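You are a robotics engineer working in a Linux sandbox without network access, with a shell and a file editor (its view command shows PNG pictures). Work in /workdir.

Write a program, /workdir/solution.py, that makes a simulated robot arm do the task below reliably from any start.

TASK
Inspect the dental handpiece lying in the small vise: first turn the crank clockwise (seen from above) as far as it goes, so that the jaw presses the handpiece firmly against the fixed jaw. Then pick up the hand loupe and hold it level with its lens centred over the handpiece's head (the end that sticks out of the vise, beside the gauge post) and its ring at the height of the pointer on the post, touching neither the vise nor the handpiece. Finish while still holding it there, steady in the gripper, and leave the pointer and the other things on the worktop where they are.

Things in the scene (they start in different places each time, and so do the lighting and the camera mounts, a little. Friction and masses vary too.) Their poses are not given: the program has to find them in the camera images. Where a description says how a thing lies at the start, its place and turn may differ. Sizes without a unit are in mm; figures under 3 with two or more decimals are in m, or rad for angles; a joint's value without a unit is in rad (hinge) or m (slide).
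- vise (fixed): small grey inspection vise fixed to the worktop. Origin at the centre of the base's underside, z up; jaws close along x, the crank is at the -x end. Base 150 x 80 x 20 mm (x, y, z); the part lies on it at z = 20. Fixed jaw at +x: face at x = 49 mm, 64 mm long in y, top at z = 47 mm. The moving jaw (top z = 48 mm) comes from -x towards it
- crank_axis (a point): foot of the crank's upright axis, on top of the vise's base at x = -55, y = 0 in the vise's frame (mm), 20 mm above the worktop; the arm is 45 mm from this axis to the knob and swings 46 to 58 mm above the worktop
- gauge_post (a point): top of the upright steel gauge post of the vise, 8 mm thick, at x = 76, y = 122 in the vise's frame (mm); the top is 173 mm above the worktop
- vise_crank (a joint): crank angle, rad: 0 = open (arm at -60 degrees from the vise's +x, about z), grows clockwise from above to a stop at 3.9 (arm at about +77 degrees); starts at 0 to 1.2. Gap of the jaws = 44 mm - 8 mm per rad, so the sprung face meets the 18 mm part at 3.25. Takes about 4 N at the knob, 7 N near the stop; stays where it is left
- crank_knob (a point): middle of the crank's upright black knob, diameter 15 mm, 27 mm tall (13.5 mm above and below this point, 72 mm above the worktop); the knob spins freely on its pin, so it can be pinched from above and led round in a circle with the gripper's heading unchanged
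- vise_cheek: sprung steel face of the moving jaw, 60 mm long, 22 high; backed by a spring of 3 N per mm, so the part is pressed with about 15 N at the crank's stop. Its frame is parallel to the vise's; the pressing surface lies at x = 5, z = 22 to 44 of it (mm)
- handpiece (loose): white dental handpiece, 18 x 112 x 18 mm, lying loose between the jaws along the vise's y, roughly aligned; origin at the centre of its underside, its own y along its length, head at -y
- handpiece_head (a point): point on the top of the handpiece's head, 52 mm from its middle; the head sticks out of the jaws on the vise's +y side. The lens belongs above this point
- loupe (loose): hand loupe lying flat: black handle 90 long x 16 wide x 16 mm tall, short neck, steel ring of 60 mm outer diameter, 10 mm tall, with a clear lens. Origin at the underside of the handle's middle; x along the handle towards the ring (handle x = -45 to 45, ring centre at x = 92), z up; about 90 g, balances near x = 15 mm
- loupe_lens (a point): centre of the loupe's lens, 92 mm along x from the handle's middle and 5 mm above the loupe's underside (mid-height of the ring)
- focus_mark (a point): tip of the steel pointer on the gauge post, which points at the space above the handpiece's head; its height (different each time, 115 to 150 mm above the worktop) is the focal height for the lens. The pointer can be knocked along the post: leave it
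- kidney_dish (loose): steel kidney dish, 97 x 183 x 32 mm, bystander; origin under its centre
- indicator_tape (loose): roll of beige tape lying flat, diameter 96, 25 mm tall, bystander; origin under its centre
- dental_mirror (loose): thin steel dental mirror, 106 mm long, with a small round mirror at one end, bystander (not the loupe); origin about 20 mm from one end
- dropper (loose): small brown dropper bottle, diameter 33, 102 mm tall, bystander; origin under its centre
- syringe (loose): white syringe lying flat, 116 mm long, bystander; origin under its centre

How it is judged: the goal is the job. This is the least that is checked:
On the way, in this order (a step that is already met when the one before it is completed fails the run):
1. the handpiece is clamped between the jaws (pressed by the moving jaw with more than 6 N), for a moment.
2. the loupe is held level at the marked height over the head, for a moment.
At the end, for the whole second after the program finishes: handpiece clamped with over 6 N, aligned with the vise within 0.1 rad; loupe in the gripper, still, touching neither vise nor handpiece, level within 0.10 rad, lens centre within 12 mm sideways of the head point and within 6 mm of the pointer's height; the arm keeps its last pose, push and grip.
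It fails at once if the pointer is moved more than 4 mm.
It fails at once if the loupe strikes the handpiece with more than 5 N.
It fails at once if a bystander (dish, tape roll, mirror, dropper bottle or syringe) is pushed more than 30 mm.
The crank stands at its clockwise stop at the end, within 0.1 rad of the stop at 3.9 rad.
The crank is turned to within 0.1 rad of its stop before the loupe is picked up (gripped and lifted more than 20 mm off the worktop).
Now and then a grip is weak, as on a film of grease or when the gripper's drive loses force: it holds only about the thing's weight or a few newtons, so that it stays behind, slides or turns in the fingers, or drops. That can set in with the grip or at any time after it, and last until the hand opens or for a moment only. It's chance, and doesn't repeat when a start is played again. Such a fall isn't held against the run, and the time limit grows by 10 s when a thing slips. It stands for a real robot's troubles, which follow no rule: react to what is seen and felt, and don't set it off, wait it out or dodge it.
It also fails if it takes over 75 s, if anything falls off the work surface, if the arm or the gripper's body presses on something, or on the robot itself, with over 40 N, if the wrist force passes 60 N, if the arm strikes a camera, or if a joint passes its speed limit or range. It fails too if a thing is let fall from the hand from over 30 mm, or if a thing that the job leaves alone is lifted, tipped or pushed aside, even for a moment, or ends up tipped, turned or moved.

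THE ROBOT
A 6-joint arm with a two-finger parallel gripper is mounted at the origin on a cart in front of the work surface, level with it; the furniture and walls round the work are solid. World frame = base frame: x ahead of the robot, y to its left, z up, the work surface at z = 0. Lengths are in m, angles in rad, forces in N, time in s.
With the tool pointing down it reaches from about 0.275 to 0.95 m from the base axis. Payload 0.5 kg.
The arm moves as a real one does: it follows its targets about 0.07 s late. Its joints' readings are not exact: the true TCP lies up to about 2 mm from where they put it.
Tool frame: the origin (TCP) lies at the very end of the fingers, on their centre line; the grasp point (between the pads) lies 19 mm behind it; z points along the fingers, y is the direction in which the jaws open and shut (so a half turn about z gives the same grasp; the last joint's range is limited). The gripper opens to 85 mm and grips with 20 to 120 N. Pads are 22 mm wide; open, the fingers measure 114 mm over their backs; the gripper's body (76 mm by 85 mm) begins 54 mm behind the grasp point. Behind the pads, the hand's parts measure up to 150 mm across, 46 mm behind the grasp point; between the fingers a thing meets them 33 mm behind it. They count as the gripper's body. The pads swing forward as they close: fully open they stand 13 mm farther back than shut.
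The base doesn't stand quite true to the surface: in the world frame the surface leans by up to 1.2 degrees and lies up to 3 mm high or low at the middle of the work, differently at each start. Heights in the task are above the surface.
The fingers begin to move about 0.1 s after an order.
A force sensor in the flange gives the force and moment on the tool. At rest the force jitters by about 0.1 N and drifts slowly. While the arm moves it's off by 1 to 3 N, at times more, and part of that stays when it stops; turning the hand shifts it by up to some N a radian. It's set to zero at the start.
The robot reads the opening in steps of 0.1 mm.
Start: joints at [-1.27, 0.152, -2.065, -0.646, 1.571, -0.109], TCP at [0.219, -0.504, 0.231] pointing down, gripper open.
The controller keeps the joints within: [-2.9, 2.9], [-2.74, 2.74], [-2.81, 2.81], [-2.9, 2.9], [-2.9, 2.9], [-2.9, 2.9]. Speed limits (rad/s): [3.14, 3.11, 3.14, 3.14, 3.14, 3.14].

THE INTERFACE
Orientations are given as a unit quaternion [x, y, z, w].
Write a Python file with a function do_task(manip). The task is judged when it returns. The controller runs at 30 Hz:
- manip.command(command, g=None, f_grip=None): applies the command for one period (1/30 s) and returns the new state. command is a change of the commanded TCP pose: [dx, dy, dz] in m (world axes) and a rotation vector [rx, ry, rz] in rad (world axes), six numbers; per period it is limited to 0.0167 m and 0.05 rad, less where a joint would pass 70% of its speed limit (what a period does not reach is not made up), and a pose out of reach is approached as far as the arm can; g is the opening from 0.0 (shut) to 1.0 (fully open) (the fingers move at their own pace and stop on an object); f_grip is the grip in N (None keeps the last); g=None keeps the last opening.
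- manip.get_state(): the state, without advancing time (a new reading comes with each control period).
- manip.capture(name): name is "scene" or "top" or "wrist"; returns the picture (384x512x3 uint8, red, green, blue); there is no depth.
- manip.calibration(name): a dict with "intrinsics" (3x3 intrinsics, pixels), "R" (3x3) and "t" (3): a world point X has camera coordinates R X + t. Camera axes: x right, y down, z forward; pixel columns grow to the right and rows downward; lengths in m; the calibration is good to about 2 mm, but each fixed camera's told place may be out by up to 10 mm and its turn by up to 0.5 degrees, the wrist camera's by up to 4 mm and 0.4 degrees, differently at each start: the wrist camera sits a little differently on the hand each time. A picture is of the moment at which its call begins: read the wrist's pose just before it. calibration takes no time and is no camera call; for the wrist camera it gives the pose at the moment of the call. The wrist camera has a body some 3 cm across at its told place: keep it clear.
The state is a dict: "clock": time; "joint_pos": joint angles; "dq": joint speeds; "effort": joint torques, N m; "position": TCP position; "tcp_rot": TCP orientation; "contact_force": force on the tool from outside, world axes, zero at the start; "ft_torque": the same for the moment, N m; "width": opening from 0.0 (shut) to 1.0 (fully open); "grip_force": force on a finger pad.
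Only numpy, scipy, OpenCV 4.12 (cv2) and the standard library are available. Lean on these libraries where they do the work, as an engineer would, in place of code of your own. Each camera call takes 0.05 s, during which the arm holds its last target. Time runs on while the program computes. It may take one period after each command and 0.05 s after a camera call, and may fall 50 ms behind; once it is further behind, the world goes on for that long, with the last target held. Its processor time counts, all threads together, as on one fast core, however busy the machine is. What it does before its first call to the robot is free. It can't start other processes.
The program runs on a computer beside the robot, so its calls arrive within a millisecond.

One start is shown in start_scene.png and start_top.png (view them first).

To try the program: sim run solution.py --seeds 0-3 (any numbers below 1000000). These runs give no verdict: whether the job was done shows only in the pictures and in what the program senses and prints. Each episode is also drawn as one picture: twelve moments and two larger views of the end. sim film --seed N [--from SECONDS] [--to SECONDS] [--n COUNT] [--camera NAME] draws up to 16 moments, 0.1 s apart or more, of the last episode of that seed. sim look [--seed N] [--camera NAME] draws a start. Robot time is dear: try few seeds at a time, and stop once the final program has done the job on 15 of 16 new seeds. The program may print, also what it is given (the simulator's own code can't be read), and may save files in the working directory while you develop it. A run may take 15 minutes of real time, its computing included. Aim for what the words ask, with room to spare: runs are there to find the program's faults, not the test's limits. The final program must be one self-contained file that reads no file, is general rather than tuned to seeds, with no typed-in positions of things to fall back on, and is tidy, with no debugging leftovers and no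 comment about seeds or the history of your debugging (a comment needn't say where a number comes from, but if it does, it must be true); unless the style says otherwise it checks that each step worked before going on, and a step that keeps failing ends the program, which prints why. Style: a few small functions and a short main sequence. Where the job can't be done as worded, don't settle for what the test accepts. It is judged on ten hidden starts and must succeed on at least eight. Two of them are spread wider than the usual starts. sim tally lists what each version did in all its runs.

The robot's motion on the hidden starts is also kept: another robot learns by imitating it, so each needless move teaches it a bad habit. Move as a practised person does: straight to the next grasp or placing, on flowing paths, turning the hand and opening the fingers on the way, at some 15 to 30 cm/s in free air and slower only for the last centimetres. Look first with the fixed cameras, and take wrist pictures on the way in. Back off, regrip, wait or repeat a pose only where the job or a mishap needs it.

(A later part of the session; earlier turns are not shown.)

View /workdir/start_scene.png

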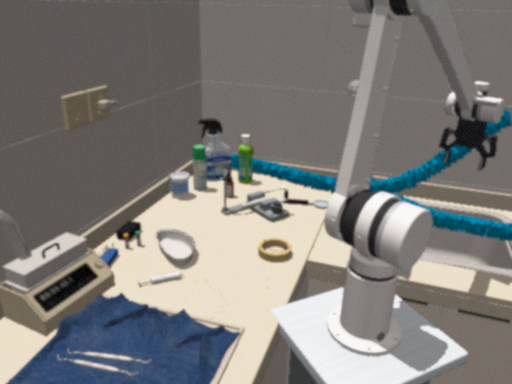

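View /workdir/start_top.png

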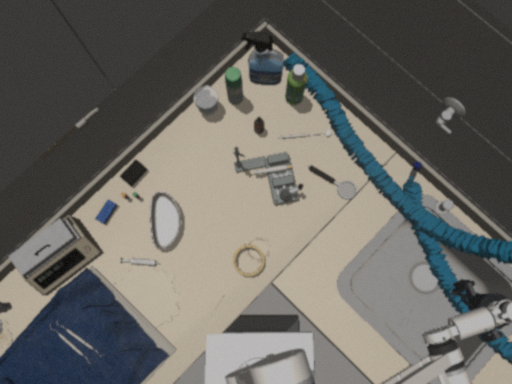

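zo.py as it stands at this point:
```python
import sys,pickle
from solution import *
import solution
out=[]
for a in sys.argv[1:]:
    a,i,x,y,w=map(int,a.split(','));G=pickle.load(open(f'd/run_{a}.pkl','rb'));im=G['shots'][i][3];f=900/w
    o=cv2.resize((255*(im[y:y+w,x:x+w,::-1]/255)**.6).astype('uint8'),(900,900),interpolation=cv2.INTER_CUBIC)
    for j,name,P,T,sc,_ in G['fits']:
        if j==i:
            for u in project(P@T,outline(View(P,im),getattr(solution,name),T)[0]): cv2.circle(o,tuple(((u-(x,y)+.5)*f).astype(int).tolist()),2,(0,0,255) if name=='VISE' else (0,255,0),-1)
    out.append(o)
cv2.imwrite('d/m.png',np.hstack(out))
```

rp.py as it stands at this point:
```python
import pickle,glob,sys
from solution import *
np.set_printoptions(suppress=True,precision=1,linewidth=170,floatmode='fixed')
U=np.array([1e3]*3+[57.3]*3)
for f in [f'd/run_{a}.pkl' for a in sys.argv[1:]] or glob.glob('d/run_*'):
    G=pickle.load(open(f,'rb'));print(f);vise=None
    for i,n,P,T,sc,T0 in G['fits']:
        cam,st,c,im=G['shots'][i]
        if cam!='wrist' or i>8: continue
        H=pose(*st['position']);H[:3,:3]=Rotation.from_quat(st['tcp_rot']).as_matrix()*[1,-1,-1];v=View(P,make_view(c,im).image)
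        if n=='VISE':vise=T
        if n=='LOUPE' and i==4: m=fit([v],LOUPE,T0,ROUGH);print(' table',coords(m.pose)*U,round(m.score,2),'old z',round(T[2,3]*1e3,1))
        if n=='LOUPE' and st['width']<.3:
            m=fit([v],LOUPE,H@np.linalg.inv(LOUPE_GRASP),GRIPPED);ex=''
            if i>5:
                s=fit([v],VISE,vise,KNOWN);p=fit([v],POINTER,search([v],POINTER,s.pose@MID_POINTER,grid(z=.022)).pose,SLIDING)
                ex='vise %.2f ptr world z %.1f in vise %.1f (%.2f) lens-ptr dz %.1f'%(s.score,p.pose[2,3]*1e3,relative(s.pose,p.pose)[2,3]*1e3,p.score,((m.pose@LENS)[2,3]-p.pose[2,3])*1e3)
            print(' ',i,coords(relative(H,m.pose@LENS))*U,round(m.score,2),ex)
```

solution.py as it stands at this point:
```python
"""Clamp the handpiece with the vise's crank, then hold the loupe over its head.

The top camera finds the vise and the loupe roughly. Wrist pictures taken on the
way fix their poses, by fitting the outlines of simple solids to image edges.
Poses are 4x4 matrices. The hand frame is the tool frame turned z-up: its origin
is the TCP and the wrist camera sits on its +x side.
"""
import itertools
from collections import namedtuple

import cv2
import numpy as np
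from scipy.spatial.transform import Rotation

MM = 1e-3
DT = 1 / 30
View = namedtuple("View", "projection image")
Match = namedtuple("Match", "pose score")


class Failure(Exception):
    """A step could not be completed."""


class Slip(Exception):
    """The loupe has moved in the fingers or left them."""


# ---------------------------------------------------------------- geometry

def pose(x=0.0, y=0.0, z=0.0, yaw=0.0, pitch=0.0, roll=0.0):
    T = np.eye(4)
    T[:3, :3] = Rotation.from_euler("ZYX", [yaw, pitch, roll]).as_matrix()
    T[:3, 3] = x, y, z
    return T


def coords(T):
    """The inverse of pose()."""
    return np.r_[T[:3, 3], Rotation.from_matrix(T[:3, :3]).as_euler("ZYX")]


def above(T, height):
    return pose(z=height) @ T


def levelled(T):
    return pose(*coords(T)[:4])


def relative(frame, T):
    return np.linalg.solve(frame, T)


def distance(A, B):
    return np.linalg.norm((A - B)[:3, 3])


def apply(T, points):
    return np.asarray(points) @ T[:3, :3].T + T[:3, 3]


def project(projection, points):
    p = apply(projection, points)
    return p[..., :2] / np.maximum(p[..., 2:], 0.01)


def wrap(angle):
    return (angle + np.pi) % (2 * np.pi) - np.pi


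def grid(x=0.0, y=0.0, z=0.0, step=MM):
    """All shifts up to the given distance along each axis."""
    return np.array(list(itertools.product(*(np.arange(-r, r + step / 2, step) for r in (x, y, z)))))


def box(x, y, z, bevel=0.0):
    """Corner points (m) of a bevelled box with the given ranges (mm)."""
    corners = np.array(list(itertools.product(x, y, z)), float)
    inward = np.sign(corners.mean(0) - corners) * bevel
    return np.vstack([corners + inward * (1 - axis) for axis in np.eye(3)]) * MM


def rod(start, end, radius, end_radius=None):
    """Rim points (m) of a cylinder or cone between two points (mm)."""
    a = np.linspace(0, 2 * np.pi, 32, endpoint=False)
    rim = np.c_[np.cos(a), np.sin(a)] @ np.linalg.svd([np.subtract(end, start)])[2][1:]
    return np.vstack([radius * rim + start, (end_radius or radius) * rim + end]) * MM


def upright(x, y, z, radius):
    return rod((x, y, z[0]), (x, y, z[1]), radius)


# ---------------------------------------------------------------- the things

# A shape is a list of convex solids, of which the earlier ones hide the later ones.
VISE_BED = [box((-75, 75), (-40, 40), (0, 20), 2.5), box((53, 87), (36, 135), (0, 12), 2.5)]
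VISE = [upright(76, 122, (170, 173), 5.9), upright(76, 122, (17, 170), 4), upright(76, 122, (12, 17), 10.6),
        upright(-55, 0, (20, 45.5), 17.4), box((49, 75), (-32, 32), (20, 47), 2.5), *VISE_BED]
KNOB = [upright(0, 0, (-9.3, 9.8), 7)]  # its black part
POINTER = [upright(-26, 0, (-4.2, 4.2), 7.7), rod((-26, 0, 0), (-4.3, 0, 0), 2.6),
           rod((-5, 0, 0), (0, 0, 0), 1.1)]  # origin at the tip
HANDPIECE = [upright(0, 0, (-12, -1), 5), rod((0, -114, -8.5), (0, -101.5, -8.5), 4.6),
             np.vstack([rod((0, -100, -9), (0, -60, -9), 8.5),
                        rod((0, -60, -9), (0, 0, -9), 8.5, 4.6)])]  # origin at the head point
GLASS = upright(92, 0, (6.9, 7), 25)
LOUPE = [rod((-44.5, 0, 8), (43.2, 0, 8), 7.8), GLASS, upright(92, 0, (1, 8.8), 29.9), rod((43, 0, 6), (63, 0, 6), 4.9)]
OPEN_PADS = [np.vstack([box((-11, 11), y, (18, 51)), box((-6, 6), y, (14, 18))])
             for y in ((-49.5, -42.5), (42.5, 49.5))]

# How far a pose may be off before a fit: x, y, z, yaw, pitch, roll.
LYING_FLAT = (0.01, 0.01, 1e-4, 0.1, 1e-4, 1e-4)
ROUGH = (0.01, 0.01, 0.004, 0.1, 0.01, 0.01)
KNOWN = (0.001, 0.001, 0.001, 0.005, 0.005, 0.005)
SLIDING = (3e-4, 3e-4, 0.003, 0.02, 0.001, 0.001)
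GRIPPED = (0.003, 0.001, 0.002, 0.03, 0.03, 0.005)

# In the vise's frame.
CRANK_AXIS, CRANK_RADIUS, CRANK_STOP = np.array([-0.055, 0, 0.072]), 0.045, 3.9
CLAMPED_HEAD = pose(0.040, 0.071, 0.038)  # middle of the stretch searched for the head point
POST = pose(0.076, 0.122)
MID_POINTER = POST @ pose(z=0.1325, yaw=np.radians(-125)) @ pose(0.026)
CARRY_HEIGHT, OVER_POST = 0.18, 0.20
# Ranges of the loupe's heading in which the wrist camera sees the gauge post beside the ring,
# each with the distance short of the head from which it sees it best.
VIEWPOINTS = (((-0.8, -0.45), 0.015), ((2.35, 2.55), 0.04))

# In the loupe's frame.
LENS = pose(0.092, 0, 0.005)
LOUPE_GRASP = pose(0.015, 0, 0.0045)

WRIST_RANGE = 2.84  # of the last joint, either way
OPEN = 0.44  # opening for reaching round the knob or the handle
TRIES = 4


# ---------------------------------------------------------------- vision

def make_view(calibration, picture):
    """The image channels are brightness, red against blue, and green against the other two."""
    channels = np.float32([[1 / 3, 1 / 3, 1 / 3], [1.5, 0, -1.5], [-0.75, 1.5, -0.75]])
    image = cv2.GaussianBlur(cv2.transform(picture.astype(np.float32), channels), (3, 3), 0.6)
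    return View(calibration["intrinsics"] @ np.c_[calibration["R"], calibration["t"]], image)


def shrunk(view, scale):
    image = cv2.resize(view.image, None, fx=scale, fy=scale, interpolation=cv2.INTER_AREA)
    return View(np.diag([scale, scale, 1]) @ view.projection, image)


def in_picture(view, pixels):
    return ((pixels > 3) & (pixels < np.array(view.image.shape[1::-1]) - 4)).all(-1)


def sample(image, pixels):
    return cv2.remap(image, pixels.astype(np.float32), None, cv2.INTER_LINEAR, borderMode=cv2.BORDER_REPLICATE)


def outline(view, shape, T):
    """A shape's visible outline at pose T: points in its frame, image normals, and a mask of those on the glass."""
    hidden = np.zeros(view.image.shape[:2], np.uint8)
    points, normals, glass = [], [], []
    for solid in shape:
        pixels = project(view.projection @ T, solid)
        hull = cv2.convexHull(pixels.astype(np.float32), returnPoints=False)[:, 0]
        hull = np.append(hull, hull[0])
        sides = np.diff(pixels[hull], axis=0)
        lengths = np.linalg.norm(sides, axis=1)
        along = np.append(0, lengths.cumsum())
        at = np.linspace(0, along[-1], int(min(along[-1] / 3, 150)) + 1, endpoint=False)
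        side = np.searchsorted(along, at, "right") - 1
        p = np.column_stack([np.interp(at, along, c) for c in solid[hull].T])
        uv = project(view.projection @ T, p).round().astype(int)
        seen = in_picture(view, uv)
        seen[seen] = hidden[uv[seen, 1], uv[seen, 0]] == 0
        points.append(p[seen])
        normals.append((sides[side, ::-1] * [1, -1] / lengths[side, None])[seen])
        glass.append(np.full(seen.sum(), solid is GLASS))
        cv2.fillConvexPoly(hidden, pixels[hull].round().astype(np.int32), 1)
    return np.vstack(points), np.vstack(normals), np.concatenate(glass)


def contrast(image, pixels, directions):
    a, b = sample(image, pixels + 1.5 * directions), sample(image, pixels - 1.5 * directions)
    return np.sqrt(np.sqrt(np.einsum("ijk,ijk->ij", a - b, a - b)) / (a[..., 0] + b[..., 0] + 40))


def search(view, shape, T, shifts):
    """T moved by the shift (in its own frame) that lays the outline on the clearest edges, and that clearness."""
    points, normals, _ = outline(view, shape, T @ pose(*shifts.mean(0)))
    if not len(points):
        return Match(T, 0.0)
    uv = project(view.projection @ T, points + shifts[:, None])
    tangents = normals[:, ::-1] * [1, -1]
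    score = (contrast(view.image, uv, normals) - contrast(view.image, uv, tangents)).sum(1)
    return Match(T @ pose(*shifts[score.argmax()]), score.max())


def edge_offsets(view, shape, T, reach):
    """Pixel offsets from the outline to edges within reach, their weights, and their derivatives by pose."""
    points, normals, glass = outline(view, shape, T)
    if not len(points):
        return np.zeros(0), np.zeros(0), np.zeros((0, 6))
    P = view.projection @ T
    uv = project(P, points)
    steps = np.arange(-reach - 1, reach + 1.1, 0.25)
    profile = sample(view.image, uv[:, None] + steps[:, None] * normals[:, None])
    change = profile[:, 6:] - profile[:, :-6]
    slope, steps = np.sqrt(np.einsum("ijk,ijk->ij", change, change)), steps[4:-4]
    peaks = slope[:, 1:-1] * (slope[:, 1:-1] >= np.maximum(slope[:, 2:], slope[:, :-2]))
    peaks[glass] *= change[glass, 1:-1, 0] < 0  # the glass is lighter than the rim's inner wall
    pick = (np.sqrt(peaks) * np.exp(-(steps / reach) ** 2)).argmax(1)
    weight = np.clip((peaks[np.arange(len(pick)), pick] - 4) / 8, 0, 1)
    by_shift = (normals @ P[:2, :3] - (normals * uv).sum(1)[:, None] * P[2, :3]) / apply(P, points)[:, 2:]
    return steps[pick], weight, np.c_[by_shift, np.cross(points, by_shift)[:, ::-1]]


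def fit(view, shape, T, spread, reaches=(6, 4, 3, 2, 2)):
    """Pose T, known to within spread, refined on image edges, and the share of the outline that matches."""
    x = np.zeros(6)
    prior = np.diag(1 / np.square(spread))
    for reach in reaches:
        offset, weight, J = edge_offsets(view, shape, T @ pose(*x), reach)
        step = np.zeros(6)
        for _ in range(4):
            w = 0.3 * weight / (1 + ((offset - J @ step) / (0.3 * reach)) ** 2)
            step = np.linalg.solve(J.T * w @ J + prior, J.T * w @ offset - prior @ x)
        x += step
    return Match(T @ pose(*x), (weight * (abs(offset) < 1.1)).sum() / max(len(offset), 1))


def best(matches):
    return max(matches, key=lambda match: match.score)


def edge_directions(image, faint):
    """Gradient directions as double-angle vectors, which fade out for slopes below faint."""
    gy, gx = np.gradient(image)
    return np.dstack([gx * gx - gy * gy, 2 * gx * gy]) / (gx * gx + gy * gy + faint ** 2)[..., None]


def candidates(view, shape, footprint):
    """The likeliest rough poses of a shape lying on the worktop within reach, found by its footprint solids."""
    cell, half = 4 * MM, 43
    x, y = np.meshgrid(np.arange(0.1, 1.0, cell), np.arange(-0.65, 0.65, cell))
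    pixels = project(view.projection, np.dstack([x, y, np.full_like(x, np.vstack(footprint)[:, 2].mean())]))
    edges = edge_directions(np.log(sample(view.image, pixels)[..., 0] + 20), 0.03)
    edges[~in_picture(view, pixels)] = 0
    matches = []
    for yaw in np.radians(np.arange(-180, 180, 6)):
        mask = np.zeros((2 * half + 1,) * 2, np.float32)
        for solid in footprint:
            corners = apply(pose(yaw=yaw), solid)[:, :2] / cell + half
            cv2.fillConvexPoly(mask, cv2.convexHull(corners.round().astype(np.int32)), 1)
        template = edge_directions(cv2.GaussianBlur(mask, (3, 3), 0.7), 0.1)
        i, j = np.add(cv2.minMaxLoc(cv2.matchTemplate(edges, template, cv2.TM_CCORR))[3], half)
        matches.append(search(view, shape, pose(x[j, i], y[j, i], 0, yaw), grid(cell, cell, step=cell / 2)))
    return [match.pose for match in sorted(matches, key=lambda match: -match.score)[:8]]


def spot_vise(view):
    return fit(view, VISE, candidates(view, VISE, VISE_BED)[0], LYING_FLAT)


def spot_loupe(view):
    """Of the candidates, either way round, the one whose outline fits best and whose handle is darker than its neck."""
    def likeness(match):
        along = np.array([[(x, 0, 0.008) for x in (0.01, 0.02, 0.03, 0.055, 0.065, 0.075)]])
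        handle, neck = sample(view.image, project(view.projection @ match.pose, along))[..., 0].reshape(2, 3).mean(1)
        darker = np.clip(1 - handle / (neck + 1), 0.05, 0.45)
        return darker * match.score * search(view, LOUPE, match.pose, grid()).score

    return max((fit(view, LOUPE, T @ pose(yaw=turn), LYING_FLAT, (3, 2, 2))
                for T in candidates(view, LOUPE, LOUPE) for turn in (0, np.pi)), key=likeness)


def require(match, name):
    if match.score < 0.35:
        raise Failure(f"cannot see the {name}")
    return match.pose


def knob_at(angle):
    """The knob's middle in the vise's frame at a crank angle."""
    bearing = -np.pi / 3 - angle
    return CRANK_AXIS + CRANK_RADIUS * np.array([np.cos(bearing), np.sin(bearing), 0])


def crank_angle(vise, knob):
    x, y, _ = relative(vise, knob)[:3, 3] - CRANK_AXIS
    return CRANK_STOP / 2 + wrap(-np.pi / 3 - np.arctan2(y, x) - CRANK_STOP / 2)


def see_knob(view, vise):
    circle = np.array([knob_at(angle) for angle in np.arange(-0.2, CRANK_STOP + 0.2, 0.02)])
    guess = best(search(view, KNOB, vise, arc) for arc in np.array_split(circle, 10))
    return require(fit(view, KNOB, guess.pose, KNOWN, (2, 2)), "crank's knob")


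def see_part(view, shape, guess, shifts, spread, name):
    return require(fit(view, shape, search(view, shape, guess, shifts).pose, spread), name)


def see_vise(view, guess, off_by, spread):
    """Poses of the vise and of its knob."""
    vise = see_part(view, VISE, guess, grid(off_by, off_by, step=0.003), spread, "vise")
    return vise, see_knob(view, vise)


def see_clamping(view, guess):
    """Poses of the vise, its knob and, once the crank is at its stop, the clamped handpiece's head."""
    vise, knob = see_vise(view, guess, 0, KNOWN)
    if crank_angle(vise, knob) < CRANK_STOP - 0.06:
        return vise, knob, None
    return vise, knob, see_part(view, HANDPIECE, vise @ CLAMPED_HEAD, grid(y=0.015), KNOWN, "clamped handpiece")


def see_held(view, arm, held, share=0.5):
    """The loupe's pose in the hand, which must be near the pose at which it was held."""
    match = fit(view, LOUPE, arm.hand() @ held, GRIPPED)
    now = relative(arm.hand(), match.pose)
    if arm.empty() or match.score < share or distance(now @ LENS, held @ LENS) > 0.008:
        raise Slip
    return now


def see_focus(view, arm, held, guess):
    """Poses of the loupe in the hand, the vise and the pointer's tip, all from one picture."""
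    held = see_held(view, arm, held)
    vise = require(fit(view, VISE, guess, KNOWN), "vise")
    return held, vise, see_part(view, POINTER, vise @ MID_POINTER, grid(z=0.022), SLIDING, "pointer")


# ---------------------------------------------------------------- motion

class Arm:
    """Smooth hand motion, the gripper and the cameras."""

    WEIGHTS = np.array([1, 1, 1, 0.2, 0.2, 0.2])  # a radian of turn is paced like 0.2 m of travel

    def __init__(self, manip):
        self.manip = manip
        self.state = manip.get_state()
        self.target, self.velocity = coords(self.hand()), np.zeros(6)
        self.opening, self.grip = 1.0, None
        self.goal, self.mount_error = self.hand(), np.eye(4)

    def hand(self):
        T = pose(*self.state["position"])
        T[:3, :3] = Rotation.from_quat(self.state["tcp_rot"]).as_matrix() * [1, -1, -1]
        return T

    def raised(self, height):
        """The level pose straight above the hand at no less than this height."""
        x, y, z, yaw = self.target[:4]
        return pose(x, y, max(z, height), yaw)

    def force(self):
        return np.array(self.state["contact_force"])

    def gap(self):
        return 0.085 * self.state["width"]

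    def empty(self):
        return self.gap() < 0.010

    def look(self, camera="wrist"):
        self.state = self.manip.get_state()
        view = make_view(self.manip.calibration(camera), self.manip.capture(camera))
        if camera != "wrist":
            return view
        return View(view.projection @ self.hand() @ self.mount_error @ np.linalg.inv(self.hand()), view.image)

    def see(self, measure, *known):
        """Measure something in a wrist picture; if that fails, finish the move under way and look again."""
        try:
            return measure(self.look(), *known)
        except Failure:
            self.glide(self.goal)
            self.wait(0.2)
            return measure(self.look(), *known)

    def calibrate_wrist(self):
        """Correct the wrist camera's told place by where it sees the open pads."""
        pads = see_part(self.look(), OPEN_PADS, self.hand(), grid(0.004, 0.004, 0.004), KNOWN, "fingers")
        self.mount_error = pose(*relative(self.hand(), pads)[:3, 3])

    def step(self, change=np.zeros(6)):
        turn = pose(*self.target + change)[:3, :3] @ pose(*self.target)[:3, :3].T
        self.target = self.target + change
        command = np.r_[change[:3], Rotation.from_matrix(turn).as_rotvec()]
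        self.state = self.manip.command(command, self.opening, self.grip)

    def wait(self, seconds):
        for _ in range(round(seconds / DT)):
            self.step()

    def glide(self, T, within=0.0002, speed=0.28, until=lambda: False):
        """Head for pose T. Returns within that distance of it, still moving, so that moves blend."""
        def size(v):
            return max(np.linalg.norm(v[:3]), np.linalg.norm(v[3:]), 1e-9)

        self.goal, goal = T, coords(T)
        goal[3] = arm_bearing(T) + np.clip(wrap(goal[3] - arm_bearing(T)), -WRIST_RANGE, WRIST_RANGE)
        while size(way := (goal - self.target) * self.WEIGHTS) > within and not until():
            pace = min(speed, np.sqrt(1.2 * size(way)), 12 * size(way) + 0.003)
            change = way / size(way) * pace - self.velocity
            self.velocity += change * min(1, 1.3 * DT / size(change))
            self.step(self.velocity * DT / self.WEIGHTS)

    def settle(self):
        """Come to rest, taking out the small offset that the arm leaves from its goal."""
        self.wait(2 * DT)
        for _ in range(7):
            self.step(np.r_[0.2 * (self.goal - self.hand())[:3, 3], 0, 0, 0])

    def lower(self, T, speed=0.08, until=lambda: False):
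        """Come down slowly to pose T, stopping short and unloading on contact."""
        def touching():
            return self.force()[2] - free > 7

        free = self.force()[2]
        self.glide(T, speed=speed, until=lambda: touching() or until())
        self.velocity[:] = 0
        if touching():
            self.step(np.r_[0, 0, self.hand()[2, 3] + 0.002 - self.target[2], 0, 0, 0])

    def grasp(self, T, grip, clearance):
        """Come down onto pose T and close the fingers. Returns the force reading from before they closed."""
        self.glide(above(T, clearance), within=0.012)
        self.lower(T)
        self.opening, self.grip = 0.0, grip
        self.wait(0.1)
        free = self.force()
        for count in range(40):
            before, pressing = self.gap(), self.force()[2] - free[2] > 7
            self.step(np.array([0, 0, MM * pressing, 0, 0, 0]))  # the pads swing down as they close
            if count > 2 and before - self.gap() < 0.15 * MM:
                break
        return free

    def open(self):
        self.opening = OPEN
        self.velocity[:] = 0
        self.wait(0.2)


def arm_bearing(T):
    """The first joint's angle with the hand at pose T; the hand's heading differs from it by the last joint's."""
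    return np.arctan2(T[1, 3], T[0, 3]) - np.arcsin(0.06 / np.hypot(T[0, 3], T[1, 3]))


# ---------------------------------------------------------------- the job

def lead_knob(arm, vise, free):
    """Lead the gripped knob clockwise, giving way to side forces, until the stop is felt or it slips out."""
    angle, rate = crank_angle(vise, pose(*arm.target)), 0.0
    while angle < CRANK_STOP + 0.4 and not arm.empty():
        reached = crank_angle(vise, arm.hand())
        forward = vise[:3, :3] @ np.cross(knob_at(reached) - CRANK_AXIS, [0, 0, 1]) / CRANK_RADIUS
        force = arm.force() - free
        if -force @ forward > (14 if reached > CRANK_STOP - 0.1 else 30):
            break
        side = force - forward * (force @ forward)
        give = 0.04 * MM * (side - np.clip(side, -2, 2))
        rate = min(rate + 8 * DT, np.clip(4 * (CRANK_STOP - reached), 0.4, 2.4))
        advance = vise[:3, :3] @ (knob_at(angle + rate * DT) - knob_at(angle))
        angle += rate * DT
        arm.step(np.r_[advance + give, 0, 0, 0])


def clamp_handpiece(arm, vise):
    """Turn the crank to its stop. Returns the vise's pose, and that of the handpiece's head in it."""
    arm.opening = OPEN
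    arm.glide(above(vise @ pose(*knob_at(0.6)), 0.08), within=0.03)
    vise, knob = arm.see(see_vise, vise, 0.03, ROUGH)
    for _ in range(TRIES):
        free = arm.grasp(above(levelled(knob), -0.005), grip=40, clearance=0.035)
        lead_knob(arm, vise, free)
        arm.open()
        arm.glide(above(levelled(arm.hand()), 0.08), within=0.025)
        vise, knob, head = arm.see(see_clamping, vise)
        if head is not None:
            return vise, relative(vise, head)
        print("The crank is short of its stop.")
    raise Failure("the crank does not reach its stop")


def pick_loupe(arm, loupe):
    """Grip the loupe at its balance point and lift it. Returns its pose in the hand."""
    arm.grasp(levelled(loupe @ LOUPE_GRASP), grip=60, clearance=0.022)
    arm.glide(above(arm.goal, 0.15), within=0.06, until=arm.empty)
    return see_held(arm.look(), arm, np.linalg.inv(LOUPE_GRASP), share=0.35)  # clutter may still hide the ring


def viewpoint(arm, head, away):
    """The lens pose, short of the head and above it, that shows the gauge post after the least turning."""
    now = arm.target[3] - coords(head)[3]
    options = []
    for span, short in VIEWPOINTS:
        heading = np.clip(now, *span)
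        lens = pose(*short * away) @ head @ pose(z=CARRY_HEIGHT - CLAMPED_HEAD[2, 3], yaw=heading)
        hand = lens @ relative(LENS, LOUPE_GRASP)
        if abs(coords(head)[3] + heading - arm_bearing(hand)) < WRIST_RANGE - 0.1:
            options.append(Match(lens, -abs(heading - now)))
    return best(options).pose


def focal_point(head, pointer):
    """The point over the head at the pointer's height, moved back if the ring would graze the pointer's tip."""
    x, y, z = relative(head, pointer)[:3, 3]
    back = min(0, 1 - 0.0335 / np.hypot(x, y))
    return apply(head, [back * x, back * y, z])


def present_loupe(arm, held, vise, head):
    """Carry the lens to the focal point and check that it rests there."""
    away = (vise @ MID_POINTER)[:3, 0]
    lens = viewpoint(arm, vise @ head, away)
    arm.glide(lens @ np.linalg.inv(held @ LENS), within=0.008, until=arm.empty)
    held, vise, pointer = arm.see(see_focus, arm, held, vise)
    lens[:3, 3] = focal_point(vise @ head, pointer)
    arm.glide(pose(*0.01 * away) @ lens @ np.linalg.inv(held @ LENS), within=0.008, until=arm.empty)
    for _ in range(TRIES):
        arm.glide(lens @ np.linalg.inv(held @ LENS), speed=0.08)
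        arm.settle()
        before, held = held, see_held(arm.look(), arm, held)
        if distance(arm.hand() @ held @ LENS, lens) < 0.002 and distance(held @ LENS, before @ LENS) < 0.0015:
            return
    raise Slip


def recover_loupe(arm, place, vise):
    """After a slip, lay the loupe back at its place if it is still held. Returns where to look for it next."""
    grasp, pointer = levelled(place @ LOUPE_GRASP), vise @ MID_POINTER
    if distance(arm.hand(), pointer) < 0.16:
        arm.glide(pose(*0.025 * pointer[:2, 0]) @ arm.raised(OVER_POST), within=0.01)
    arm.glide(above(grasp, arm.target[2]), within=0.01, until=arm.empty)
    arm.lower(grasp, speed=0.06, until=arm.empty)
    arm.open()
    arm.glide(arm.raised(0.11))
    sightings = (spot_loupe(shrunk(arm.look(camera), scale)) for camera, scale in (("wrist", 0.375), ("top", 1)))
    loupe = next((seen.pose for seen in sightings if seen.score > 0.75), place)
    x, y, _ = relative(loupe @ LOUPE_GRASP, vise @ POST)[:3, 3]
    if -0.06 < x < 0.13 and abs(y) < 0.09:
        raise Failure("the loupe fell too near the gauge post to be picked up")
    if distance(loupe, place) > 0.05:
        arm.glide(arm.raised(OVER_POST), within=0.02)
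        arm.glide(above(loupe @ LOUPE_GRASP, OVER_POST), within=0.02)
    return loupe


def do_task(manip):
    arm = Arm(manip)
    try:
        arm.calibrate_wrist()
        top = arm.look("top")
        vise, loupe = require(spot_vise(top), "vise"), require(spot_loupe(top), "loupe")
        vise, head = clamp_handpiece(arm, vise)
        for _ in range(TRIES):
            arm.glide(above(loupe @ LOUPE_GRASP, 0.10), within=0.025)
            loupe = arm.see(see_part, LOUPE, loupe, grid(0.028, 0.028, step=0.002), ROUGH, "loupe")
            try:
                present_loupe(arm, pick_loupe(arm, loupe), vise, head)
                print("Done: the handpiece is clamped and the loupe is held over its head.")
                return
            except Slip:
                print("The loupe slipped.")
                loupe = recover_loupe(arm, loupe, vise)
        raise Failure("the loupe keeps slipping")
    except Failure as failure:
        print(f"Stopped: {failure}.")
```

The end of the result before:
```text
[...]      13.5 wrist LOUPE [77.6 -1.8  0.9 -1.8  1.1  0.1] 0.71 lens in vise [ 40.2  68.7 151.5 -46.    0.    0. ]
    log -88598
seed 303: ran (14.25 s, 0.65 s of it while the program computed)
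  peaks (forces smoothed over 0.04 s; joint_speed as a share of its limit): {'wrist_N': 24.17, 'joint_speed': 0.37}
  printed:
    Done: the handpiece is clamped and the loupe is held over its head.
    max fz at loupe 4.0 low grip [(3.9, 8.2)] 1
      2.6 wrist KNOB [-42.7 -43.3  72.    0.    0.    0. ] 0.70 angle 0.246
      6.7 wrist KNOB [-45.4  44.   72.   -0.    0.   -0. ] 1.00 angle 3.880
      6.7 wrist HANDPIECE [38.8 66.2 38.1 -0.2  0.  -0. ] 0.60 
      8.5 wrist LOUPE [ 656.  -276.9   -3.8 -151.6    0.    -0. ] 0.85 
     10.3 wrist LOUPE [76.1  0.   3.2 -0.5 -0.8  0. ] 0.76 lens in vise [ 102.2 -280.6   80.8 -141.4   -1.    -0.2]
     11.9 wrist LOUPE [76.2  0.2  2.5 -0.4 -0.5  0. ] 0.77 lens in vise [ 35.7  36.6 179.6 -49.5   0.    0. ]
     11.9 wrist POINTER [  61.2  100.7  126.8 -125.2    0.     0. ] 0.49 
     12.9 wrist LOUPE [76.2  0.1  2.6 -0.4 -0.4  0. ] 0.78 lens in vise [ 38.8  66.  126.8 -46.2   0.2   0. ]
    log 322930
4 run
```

```bash
cd /workdir; python zo.py 266017,4,120,10,240 266017,6,80,20,240
```

View /workdir/d/m.png

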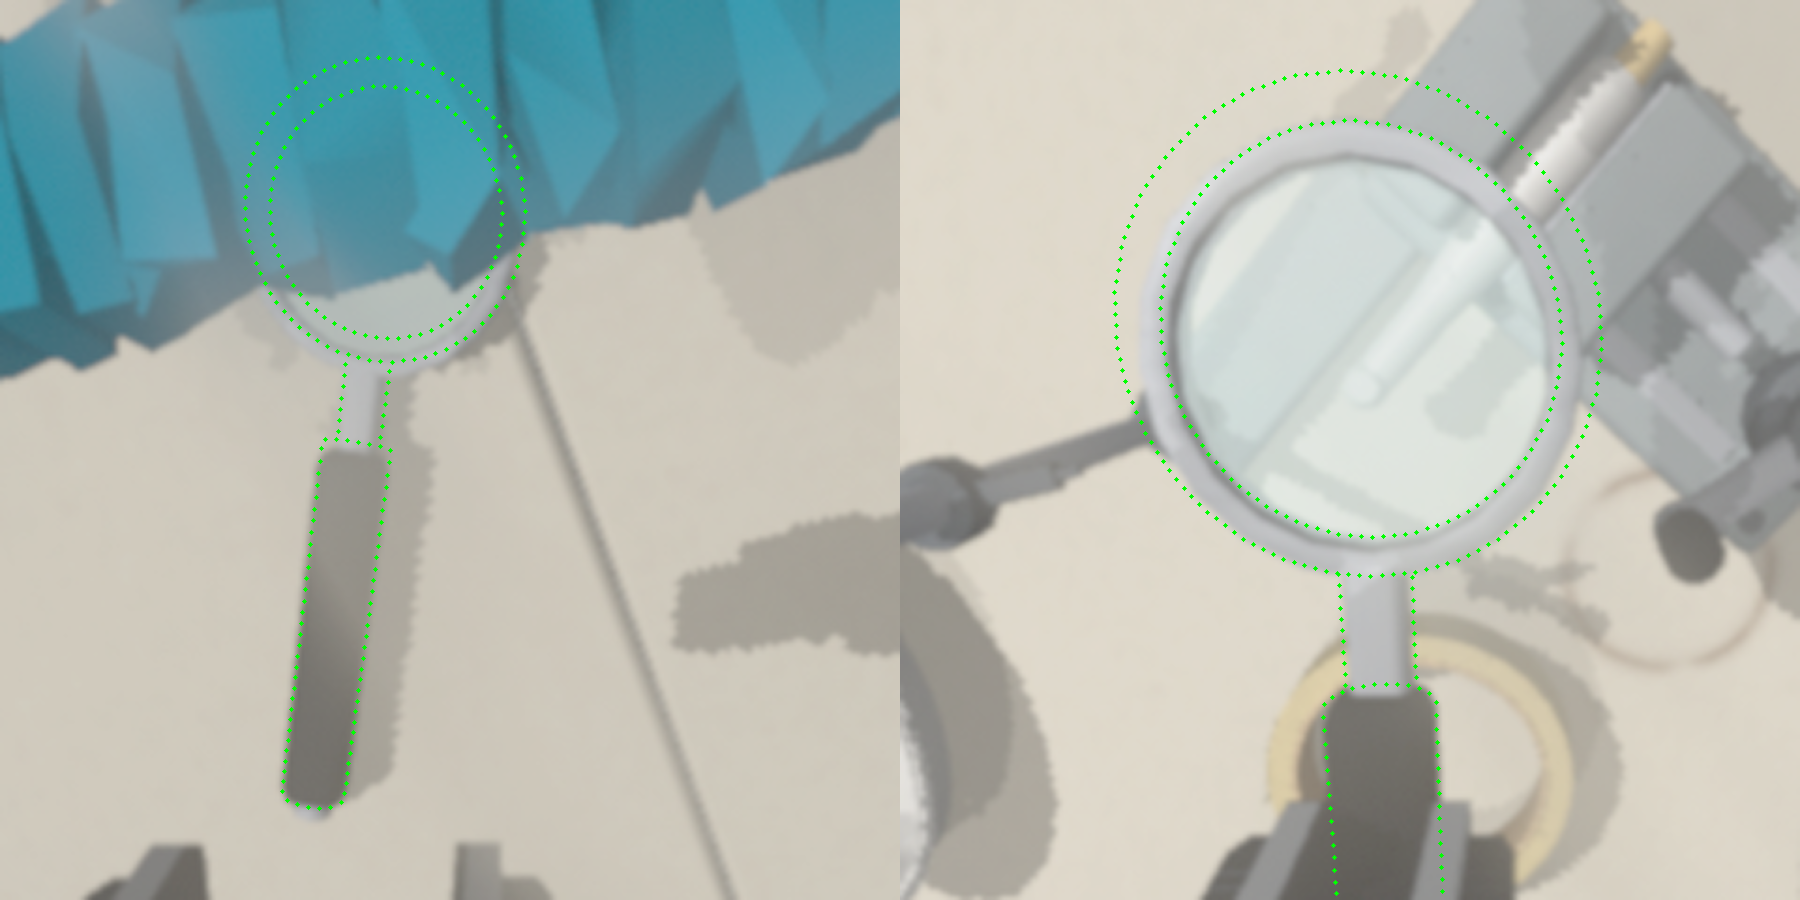

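```bash
cd /workdir; python - <<'E'
s=open('solution.py').read()
def rep(a,b):
    global s
    assert a in s,a
    s=s.replace(a,b)
rep('''    match = fit(view, LOUPE, arm.hand() @ held, GRIPPED)
''','''    expected = arm.hand() @ held
    shifted = search(view, LOUPE, expected, grid(0.007, 0.002, 0.01)).pose
    match = best(fit(view, LOUPE, start, GRIPPED) for start in (expected, shifted))
''')
rep('''def see_held(''','''def see_loupe(view, guess):
    """The pose of the lying loupe, and whether enough of it shows for its height to be trusted."""
    match = fit(view, LOUPE, search(view, LOUPE, guess, grid(0.028, 0.028, step=0.002)).pose, ROUGH)
    return require(match, "loupe"), match.score > 0.7


def see_held(''')
rep('''            loupe = arm.see(see_part, LOUPE, loupe, grid(0.028, 0.028, step=0.002), ROUGH, "loupe")''','''            loupe, clear = arm.see(see_loupe, loupe)''')
rep("pick_loupe(arm, loupe), vise","pick_loupe(arm, loupe, clear), vise")
rep("def pick_loupe(arm, loupe):","def pick_loupe(arm, loupe, seen_clearly):")
rep('''    arm.grasp(levelled(loupe @ LOUPE_GRASP), grip=60, clearance=0.022)
    arm.glide(above(arm.goal, 0.15)''','''    grasp = levelled(loupe @ LOUPE_GRASP)
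    arm.glide(above(grasp, 0.022), within=0.012)
    arm.lower(grasp)
    if not seen_clearly:
        arm.lower(above(grasp, -0.016), speed=0.012)  # feel for the worktop
    arm.close(60)
    arm.glide(above(grasp, 0.15)''')
rep('''        free = arm.grasp(above(levelled(knob), -0.005), grip=40, clearance=0.035)
        lead_knob(arm, vise, free)
''','''        arm.glide(above(levelled(knob), 0.03), within=0.012)
        arm.lower(above(levelled(knob), -0.005))
        lead_knob(arm, vise, free=arm.close(40))
''')
rep('''    def grasp(self, T, grip, clearance):
        """Come down onto pose T and close the fingers. Returns the force reading from before they closed."""
        self.glide(above(T, clearance), within=0.012)
        self.lower(T)
''','''    def close(self, grip):
        """Close the fingers until they rest. Returns the force reading from before they touched anything."""
''')
rep("[2, 3] + 0.002 - self","[2, 3] + 0.004 - self")
open('solution.py','w').write(s)
E
cat > rp.py <<'E'
import pickle,glob,time
from solution import *
np.set_printoptions(suppress=True,precision=1,floatmode='fixed')
for f in glob.glob('d/run_*'):
    G=pickle.load(open(f,'rb'));print(f[6:-4],end=': ');done=set();held=np.linalg.inv(LOUPE_GRASP)
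    for i,n,P,T,sc,T0 in G['fits']:
        cam,st,c,im=G['shots'][i]
        if cam!='wrist' or i>7 or n!='LOUPE' or not .1<st['width']<.2 or i in done: continue
        done.add(i);H=pose(*st['position']);H[:3,:3]=Rotation.from_quat(st['tcp_rot']).as_matrix()*[1,-1,-1];v=View(P,make_view(c,im).image);t=time.time()
        e=H@held;ms=[fit(v,LOUPE,a,GRIPPED) for a in(e,search(v,LOUPE,e,grid(.007,.002,.01)).pose)];m=best(ms);held=relative(H,m.pose);t=time.time()-t
        print((coords(held@LENS)*([1e3]*3+[57.3]*3))[[0,2,4]],'%.2f/%.2f'%(ms[0].score,ms[1].score),end=' ')
    print('%.3f'%t)
E
python rp.py; cat solution.py devwrap.py > dev.py; sim run dev.py --seeds 301
```

```text
357622: [77.8  2.5 -0.0] 0.76/0.76 [77.8  2.3  0.1] 0.78/0.78 [77.8  2.4  0.2] 0.78/0.78 0.066
27498: [78.5  2.6  0.3] 0.74/0.75 [78.5  2.1  0.5] 0.78/0.78 [78.5  2.0  0.3] 0.78/0.78 0.072
-121188: [77.3  2.2  0.5] 0.74/0.74 [77.3  2.1  0.3] 0.76/0.77 0.073
226073: [77.0  1.3 -0.5] 0.77/0.77 [77.0  1.6 -0.5] 0.73/0.73 [77.0  1.7 -0.9] 0.76/0.77 0.081
64504: [77.3  1.4 -0.2] 0.75/0.75 [77.3  1.0  0.1] 0.74/0.74 [77.3  1.1 -0.2] 0.76/0.76 0.073
57037: [74.4  2.4  0.1] 0.77/0.77 [74.3  1.4  0.4] 0.76/0.75 [74.3  1.5 -0.2] 0.76/0.77 0.080
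86309: [76.1  2.8 -0.2] 0.76/0.76 [76.1  2.6 -0.1] 0.72/0.73 0.084
-111994: [77.4  2.5 -0.3] 0.78/0.79 [77.2  1.9 -0.3] 0.77/0.77 [77.3  2.0  0.0] 0.77/0.77 0.074
306585: [75.6  2.5 -0.3] 0.79/0.78 [75.6  2.7 -0.3] 0.77/0.77 [75.6  2.7 -0.4] 0.77/0.77 0.082
540466: [75.6  3.6 -0.4] 0.76/0.76 [75.5  3.4 -0.5] 0.76/0.76 [75.6  3.5 -0.4] 0.77/0.77 0.073
-54466: [76.8  0.9 -0.5] 0.74/0.74 [76.9  0.5 -0.2] 0.73/0.73 [76.8  0.7 -0.5] 0.72/0.72 0.061
-88598: [77.5  1.3  0.5] 0.72/0.73 [77.6  0.7  1.1] 0.73/0.73 [77.6  0.9  0.6] 0.70/0.70 0.068
162415: [78.6  1.9  0.6] 0.72/0.73 [78.7  1.8  0.9] 0.74/0.74 [78.7  1.6  1.4] 0.73/0.73 0.076
467387: [78.0  3.2 -0.5] 0.78/0.77 [78.1  2.5 -0.2] 0.76/0.76 [78.1  2.6 -0.0] 0.74/0.74 0.082
-27872: [77.3  3.7 -0.6] 0.77/0.77 [77.4  3.5 -0.6] 0.73/0.74 [77.3  3.7 -1.1] 0.74/0.75 0.073
266017: [72.3 -6.8  0.3] 0.36/0.74 [72.3 -7.5  0.6] 0.74/0.73 0.066
288049: [76.3  1.6  0.3] 0.77/0.77 [76.3  1.3  0.4] 0.79/0.78 [76.3  1.4  0.4] 0.78/0.78 0.074
322930: [76.1  3.2 -0.1] 0.76/0.77 [76.2  2.5 -0.2] 0.77/0.77 [76.2  2.5 -0.4] 0.78/0.78 0.078
307755: [76.5 -1.3  0.8] 0.78/0.77 [76.5 -1.6  0.9] 0.76/0.76 [76.4 -1.5  0.8] 0.77/0.77 0.066
16513: [78.3  5.1 -1.0] 0.74/0.73 [78.4  4.7 -0.9] 0.74/0.75 [78.4  4.8 -0.7] 0.75/0.75 0.074
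seed 301: ran (14.77 s, 0.78 s of it while the program computed)
  peaks (forces smoothed over 0.04 s; joint_speed as a share of its limit): {'wrist_N': 25.2, 'joint_speed': 0.36}
  printed:
    Done: the handpiece is clamped and the loupe is held over its head.
    max fz at loupe 16.3 low grip [(3.72, 9.7)] 1
      2.4 wrist KNOB [-32.5 -39.7  71.7  -0.    0.    0. ] 1.00 angle 0.009
      6.5 wrist KNOB [-44.8  43.3  72.1  -0.   -0.    0. ] 1.00 angle 3.898
      6.5 wrist HANDPIECE [39.7 74.5 38.2  0.   0.   0. ] 0.60 
      7.8 wrist LOUPE [ 606.4 -249.     1.7  -76.1   -0.     0. ] 0.53 
     10.8 wrist LOUPE [75.1  0.   3.1 -0.5 -0.6  0. ] 0.77 lens in vise [  42.1 -334.7   92.5  -95.7   -0.7    0.5]
     10.8 wrist LOUPE [75.1  0.   3.1 -0.4  0.4  0. ] 0.76 lens in vise [  42.1 -334.7   92.5  -95.5    0.2    0.5]
     12.5 wrist LOUPE [75.1  0.2  2.6 -0.5 -0.2  0.1] 0.73 lens in vise [ 33.7  46.  180.7 -47.6   0.1   0.1]
     12.5 wrist LOUPE [75.1  0.2  2.7 -0.6 -0.5  0.1] 0.74 lens in vise [ 33.7  46.  180.7 -47.6  -0.2   0.1]
     12.5 wrist POINTER [  61.1  100.7  136.4 -125.2    0.    -0. ] 0.63 
     13.4 wrist LOUPE [75.1  0.1  2.7 -0.6 -0.5  0.1] 0.77 lens in vise [ 40.4  74.  137.1 -45.9  -0.2   0. ]
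     13.4 wrist LOUPE [75.   0.1  2.7 -0.6 -0.7  0.1] 0.78 lens in vise [ 40.4  74.  137.1 -45.9  -0.4   0. ]
    log 266017
seed 301 drawn, picture: /workdir/pics/film_35_301.png
1 run
```

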